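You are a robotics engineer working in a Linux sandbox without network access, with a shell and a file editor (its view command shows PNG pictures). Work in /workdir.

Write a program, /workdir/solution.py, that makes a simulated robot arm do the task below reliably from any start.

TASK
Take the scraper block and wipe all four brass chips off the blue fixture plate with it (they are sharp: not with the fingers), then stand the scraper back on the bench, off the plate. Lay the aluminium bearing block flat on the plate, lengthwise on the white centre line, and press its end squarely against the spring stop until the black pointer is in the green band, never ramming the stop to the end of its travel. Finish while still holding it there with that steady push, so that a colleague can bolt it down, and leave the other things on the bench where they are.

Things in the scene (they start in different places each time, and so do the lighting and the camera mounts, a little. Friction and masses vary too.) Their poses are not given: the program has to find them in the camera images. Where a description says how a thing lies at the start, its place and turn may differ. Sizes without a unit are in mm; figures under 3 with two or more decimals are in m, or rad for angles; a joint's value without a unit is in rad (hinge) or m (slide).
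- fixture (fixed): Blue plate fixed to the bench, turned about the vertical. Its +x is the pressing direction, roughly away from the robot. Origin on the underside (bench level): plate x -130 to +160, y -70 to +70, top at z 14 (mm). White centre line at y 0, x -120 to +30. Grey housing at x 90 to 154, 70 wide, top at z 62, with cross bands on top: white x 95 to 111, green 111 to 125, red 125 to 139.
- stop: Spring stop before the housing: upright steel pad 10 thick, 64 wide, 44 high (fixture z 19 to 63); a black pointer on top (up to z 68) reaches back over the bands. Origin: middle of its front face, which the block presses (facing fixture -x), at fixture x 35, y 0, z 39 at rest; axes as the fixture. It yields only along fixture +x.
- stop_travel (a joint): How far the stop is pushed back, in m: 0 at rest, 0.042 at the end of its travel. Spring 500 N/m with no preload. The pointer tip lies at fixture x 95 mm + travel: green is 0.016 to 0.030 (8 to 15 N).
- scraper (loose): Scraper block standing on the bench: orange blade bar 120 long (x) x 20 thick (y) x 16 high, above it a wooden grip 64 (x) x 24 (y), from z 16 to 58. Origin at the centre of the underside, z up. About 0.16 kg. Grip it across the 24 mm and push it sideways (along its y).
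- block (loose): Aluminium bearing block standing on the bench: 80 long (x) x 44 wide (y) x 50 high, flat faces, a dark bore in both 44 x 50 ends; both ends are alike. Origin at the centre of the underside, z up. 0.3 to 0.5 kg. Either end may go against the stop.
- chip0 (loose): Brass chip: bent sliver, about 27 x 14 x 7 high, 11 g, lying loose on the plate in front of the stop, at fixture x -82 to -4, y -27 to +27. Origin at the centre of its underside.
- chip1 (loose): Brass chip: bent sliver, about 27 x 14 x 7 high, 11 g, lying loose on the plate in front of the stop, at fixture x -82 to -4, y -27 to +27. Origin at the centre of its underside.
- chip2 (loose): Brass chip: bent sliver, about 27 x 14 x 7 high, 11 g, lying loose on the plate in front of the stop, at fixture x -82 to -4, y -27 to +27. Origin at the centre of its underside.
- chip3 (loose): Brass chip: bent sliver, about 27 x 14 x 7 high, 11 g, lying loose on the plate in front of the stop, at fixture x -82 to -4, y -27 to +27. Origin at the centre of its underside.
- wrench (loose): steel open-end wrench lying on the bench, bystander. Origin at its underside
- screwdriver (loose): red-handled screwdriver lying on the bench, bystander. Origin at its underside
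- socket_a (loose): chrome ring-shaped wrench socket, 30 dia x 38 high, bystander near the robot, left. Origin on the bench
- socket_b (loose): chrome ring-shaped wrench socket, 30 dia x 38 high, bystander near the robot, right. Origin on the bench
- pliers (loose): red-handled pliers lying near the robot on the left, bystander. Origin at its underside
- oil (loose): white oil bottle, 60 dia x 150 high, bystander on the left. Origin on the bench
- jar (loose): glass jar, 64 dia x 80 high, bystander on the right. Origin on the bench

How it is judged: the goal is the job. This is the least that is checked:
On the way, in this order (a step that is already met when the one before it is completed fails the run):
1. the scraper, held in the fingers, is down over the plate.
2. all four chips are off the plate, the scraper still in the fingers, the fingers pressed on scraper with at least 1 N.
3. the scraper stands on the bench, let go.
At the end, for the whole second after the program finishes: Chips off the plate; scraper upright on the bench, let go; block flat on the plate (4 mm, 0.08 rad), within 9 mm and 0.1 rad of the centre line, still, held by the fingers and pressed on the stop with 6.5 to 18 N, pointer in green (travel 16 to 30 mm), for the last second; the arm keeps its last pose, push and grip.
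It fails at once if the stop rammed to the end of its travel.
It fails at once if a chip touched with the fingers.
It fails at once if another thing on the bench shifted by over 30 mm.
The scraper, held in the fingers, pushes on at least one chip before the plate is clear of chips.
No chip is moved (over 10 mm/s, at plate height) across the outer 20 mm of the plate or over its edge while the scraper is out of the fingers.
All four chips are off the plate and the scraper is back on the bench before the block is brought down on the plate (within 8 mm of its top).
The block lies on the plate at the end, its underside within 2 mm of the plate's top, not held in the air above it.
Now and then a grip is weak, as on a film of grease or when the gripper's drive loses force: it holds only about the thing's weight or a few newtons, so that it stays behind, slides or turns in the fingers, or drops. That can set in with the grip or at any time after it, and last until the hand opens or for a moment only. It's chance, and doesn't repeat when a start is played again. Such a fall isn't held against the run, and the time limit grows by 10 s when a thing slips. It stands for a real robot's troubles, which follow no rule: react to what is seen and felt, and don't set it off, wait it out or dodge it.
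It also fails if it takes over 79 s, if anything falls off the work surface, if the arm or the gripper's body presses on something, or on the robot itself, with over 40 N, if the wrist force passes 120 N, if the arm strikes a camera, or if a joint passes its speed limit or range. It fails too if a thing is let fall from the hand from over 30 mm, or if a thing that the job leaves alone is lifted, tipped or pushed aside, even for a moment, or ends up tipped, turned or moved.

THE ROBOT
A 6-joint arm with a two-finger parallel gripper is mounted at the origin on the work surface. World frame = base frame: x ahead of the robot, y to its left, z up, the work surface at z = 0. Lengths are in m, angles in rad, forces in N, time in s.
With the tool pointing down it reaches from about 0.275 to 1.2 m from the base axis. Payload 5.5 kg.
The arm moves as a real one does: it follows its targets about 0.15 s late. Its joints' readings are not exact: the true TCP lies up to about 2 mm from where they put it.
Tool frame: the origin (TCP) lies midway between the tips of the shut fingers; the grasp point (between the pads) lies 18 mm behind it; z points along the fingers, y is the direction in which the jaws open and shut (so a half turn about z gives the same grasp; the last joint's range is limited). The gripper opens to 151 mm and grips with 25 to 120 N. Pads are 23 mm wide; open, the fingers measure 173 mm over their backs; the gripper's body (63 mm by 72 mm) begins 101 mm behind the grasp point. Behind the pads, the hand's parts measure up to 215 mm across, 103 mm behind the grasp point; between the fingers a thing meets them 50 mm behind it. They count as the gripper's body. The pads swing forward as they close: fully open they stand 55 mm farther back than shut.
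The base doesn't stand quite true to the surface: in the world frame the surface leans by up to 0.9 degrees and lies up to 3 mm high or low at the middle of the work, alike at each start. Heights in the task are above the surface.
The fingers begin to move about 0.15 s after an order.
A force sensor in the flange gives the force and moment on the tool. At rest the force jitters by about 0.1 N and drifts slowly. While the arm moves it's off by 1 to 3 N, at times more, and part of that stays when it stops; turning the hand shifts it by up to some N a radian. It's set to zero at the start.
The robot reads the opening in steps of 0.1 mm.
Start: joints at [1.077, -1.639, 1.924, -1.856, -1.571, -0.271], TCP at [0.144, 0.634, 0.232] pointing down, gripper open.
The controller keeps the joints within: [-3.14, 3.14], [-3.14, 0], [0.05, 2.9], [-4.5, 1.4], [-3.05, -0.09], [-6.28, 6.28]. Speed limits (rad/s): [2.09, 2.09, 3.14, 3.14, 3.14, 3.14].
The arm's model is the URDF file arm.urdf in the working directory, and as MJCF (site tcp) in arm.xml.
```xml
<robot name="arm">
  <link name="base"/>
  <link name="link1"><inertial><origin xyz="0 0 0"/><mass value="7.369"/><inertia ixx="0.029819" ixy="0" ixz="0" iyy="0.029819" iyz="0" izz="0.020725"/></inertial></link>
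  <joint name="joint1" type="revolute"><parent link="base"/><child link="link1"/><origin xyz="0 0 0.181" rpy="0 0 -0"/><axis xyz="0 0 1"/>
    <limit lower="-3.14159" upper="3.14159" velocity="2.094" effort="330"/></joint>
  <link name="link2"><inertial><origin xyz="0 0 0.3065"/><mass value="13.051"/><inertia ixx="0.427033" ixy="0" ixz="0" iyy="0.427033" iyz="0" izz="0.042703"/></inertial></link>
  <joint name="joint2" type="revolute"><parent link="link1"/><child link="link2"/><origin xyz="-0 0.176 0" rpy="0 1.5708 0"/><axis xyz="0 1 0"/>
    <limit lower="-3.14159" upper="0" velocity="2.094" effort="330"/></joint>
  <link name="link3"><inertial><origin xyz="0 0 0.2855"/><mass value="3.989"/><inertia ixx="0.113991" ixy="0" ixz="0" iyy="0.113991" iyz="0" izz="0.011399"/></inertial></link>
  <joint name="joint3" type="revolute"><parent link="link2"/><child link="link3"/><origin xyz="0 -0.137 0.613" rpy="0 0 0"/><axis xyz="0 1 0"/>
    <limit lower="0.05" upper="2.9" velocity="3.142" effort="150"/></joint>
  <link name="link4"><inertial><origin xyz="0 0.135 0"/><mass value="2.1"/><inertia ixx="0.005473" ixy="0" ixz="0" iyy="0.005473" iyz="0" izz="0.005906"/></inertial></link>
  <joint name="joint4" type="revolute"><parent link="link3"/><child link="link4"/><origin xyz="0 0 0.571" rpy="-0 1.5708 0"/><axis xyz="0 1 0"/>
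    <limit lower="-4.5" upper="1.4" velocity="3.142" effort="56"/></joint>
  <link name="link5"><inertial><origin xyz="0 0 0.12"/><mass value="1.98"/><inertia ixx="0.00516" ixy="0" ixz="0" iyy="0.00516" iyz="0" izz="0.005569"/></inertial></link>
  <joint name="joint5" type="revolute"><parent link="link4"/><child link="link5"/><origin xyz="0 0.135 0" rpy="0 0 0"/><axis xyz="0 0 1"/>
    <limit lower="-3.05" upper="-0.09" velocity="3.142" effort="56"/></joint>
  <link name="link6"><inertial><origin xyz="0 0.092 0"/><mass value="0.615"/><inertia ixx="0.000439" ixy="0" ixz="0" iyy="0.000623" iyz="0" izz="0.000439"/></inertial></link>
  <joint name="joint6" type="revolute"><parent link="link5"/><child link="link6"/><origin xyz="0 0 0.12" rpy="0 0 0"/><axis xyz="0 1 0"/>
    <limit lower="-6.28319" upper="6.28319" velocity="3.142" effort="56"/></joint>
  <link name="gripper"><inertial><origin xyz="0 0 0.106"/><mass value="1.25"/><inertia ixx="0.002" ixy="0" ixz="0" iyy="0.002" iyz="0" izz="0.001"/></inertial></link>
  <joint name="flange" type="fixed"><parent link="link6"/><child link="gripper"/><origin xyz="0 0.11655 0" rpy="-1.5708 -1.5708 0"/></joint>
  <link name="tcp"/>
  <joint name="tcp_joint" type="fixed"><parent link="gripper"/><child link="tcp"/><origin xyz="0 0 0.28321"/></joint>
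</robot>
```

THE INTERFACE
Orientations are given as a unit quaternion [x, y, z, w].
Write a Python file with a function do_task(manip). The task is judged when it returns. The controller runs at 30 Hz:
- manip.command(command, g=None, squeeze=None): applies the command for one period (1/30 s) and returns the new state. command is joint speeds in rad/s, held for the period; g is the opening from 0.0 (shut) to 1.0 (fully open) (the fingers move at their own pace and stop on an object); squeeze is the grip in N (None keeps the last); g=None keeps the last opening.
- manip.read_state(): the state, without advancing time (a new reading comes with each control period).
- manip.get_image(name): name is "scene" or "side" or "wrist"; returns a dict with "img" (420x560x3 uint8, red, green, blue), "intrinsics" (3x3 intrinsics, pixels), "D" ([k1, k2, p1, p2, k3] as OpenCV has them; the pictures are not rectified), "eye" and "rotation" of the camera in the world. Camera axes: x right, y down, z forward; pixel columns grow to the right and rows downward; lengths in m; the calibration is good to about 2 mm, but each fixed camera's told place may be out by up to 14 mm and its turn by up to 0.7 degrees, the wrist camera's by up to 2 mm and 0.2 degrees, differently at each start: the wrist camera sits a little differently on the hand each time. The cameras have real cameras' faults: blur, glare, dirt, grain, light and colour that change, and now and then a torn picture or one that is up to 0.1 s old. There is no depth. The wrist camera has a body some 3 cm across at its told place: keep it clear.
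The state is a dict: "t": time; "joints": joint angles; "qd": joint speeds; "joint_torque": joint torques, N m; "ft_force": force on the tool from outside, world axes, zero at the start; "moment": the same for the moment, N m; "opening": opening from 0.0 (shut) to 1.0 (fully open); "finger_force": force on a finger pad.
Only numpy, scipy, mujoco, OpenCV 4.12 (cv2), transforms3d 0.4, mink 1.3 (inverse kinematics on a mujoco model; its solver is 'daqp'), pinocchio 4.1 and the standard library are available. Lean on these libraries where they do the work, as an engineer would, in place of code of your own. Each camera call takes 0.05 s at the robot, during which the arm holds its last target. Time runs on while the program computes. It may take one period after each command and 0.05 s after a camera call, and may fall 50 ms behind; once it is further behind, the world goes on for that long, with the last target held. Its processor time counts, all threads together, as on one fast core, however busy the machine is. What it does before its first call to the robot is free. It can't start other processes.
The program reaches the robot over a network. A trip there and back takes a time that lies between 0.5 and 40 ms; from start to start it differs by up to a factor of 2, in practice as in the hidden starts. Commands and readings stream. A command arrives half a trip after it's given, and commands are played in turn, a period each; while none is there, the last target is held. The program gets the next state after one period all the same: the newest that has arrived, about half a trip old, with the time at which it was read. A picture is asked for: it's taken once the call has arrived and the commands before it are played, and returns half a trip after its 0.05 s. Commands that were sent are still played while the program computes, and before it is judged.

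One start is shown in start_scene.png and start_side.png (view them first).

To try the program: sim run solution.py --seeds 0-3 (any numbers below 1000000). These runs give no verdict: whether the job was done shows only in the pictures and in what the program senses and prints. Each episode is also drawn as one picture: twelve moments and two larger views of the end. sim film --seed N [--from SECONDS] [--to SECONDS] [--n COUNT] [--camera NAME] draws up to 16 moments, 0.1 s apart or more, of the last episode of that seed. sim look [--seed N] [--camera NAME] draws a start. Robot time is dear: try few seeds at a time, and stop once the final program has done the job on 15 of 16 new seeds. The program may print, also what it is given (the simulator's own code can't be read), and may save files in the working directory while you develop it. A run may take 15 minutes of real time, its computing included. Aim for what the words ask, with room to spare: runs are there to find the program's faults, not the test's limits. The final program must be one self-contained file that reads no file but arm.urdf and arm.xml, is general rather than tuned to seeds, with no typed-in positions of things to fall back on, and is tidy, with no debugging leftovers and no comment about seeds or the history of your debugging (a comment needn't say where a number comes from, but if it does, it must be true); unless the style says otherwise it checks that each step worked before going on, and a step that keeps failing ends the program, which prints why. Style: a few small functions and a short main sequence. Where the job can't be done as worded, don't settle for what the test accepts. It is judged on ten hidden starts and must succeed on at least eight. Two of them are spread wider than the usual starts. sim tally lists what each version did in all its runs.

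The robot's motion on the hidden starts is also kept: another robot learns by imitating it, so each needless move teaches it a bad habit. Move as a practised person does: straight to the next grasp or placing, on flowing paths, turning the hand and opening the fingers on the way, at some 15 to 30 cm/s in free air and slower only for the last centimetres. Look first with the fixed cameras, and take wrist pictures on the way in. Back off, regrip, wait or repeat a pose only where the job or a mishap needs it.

View /workdir/start_scene.png

View /workdir/start_side.png

```bash
cd /workdir; ls -la; cat arm.xml; sim --help; nproc; python -V
```

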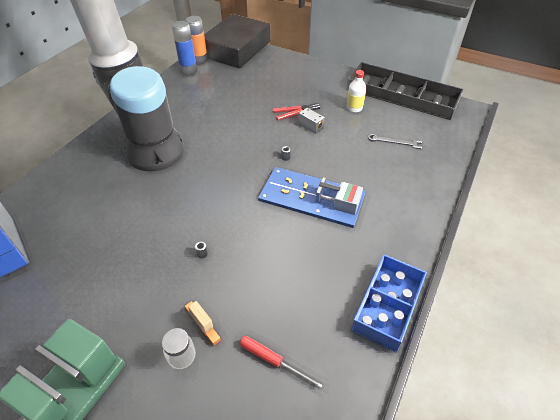

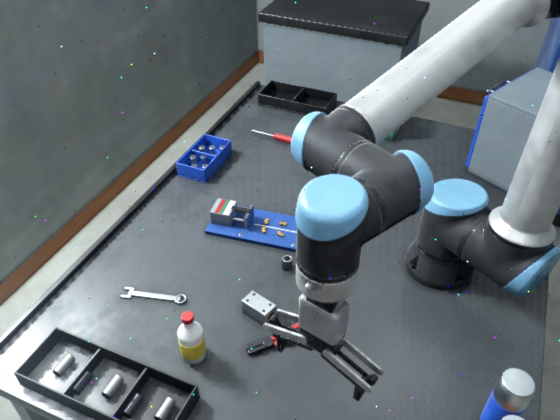

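```text
total 604
drwxr-xr-x  3 agent agent   4096 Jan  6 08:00 .
drwxr-xr-x 23 root  root    4096 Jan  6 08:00 ..
-rw-r--r--  1 agent agent   2863 Jan  1  1970 arm.urdf
-rw-r--r--  1 agent agent   1917 Jan  1  1970 arm.xml
drwxr-xr-x  2 agent agent   4096 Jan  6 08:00 pics
-rw-r--r--  1 agent agent 307482 Jan  1  1970 start_scene.png
-rw-r--r--  1 agent agent 285399 Jan  1  1970 start_side.png
<mujoco model="arm">
  <compiler angle="radian" eulerseq="XYZ"/>
  <worldbody>
    <body name="link1" pos="0 0 0.181" euler="0 0 -0">
      <joint name="joint1" axis="0 0 1" range="-3.14159 3.14159" armature="7.42"/>
      <inertial pos="0 0 0" mass="7.369" fullinertia="0.029819 0.029819 0.020725 0 0 0"/>
      <body name="link2" pos="-0 0.176 0" euler="0 1.5708 0">
        <joint name="joint2" axis="0 1 0" range="-3.14159 0" armature="7.43"/>
        <inertial pos="0 0 0.3065" mass="13.051" fullinertia="0.427033 0.427033 0.042703 0 0 0"/>
        <body name="link3" pos="0 -0.137 0.613" euler="0 0 0">
          <joint name="joint3" axis="0 1 0" range="0.05 2.9" armature="2.79"/>
          <inertial pos="0 0 0.2855" mass="3.989" fullinertia="0.113991 0.113991 0.011399 0 0 0"/>
          <body name="link4" pos="0 0 0.571" euler="-0 1.5708 0">
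            <joint name="joint4" axis="0 1 0" range="-4.5 1.4" armature="0.85"/>
            <inertial pos="0 0.135 0" mass="2.1" fullinertia="0.005473 0.005473 0.005906 0 0 0"/>
            <body name="link5" pos="0 0.135 0" euler="0 0 0">
              <joint name="joint5" axis="0 0 1" range="-3.05 -0.09" armature="0.842"/>
              <inertial pos="0 0 0.12" mass="1.98" fullinertia="0.00516 0.00516 0.005569 0 0 0"/>
              <body name="link6" pos="0 0 0.12" euler="0 0 0">
                <joint name="joint6" axis="0 1 0" range="-6.28319 6.28319" armature="0.833"/>
                <inertial pos="0 0.092 0" mass="0.615" fullinertia="0.000439 0.000623 0.000439 0 0 0"/>
                <body name="gripper" pos="0 0.11655 0" euler="-1.5708 -1.5708 0">
                  <inertial pos="0 0 0.106" mass="1.25" diaginertia="0.002 0.002 0.001"/>
                  <site name="tcp" pos="0 0 0.28321"/>
                </body>
              </body>
            </body>
          </body>
        </body>
      </body>
    </body>
  </worldbody>
</mujoco>usage: sim [-h] {run,look,film,tally} ...

positional arguments:
  {run,look,film,tally}

options:
  -h, --help            show this help message and exit
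4
Python 3.13.15
```

```bash
cd /workdir; sim run --help; sim look --help; sim film --help; sim tally --help
mkdir -p data; cat > grab.py <<'E'
import numpy as np, pickle, time, os
def do_task(manip):
    s=manip.read_state()
    d={n:manip.get_image(n) for n in ("scene","side","wrist")}
    d['s']=s
    print(s)
    for n in ("scene","side","wrist"):
        print(n,{k:v for k,v in d[n].items() if k!='img'})
    pickle.dump(d,open('/workdir/data/start_%d.pkl'%time.time_ns(),'wb'))
E
sim run grab.py --seeds 0-1; ls data pics
```

```text
usage: sim run [-h] [--seeds SEEDS] [--film] program

positional arguments:
  program

options:
  -h, --help     show this help message and exit
  --seeds SEEDS
  --film
usage: sim look [-h] [--seed SEED] [--camera CAMERA]

options:
  -h, --help       show this help message and exit
  --seed SEED
  --camera CAMERA
usage: sim film [-h] [--seed SEED] [--from START] [--to STOP] [--n N]
                [--camera CAMERA]

options:
  -h, --help       show this help message and exit
  --seed SEED
  --from START
  --to STOP
  --n N
  --camera CAMERA
usage: sim tally [-h] [program]

positional arguments:
  program

options:
  -h, --help  show this help message and exit
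seed 0: ran (1.47 s)
  peaks (forces smoothed over 0.04 s; joint_speed as a share of its limit): {'wrist_N': 0.05, 'joint_speed': 0.0}
  printed:
    {'t': 0.0, 'joints': array([ 1.07699536, -1.63870229,  1.92420858, -1.8562983 , -1.57079939,
           -0.27101216]), 'qd': array([ 0.0005967 , -0.0006098 , -0.00125668, -0.00041227, -0.00135736,
           -0.00018673]), 'joint_torque': array([-4.80056581e-01, -4.01503655e+01, -4.72532314e+01, -4.55222263e+00,
           -2.64810600e-02,  5.24210369e-03]), 'ft_force': array([0., 0., 0.]), 'moment': array([-5.64104985e-05, -7.93713736e-04,  4.80125693e-04]), 'finger_force': 0.0, 'opening': 1.0}
    scene {'intrinsics': array([[428.39125,   0.     , 276.79625],
           [  0.     , 428.39125, 189.97875],
           [  0.     ,   0.     ,   1.     ]]), 'D': array([0., 0., 0., 0., 0.]), 'eye': array([ 0.86714486, -0.7560236 ,  0.96423453]), 'rotation': array([ 0.90431051,  0.21403185, -0.08971252, -0.35827995])}
    side {'intrinsics': array([[530.48333333,   0.        , 279.55833333],
           [  0.        , 530.02833333, 204.99666667],
           [  0.        ,   0.        ,   1.        ]]), 'D': array([0., 0., 0., 0., 0.]), 'eye': array([0.00890614, 1.12359899, 1.08413486]), 'rotation': array([-0.19538427,  0.88644357, -0.41269092,  0.07569014])}
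    wrist {'intrinsics': array([[432.41625,   0.     , 276.805  ],
           [  0.     , 432.41625, 189.9875 ],
           [  0.     ,   0.     ,   1.     ]]), 'D': array([0., 0., 0., 0., 0.]), 'eye': array([0.16477472, 0.7152123 , 0.45524165]), 'rotation': array([ 0.98132611, -0.10974811, -0.01733173,  0.15701605])}
seed 1: ran (1.47 s)
  peaks (forces smoothed over 0.04 s; joint_speed as a share of its limit): {'wrist_N': 0.05, 'joint_speed': 0.0}
  printed:
    {'t': 0.0, 'joints': array([ 1.07700093, -1.63869719,  1.92420081, -1.85630385, -1.57079782,
           -0.27099742]), 'qd': array([-0.00047448,  0.00014531, -0.00102822,  0.00016795,  0.00162341,
            0.00116486]), 'joint_torque': array([-4.77237263e-01, -4.01674139e+01, -4.72467968e+01, -4.55029188e+00,
           -1.21144419e-02,  1.21486622e-02]), 'ft_force': array([0., 0., 0.]), 'moment': array([0.00919959, 0.00613271, 0.00346651]), 'finger_force': 0.0, 'opening': 1.0}
    scene {'intrinsics': array([[428.39125,   0.     , 276.79625],
           [  0.     , 428.39125, 189.97875],
           [  0.     ,   0.     ,   1.     ]]), 'D': array([0., 0., 0., 0., 0.]), 'eye': array([ 0.87295065, -0.7750467 ,  0.91811729]), 'rotation': array([ 0.8983356 ,  0.21333399, -0.08812686, -0.37378526])}
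    side {'intrinsics': array([[530.48333333,   0.        , 279.55833333],
           [  0.        , 530.02833333, 204.99666667],
           [  0.        ,   0.        ,   1.        ]]), 'D': array([0., 0., 0., 0., 0.]), 'eye': array([0.00884583, 1.13707829, 1.0995317 ]), 'rotation': array([-0.1740531 ,  0.89073685, -0.41153637,  0.08325387])}
    wrist {'intrinsics': array([[432.41625,   0.     , 276.805  ],
           [  0.     , 432.41625, 189.9875 ],
           [  0.     ,   0.     ,   1.     ]]), 'D': array([0., 0., 0., 0., 0.]), 'eye': array([0.16477493, 0.7152124 , 0.45524293]), 'rotation': array([ 0.98132612, -0.10974821, -0.01733167,  0.15701588])}
2 run
data:
start_1799222454936211120.pkl
start_1799222455483950081.pkl

pics:
```

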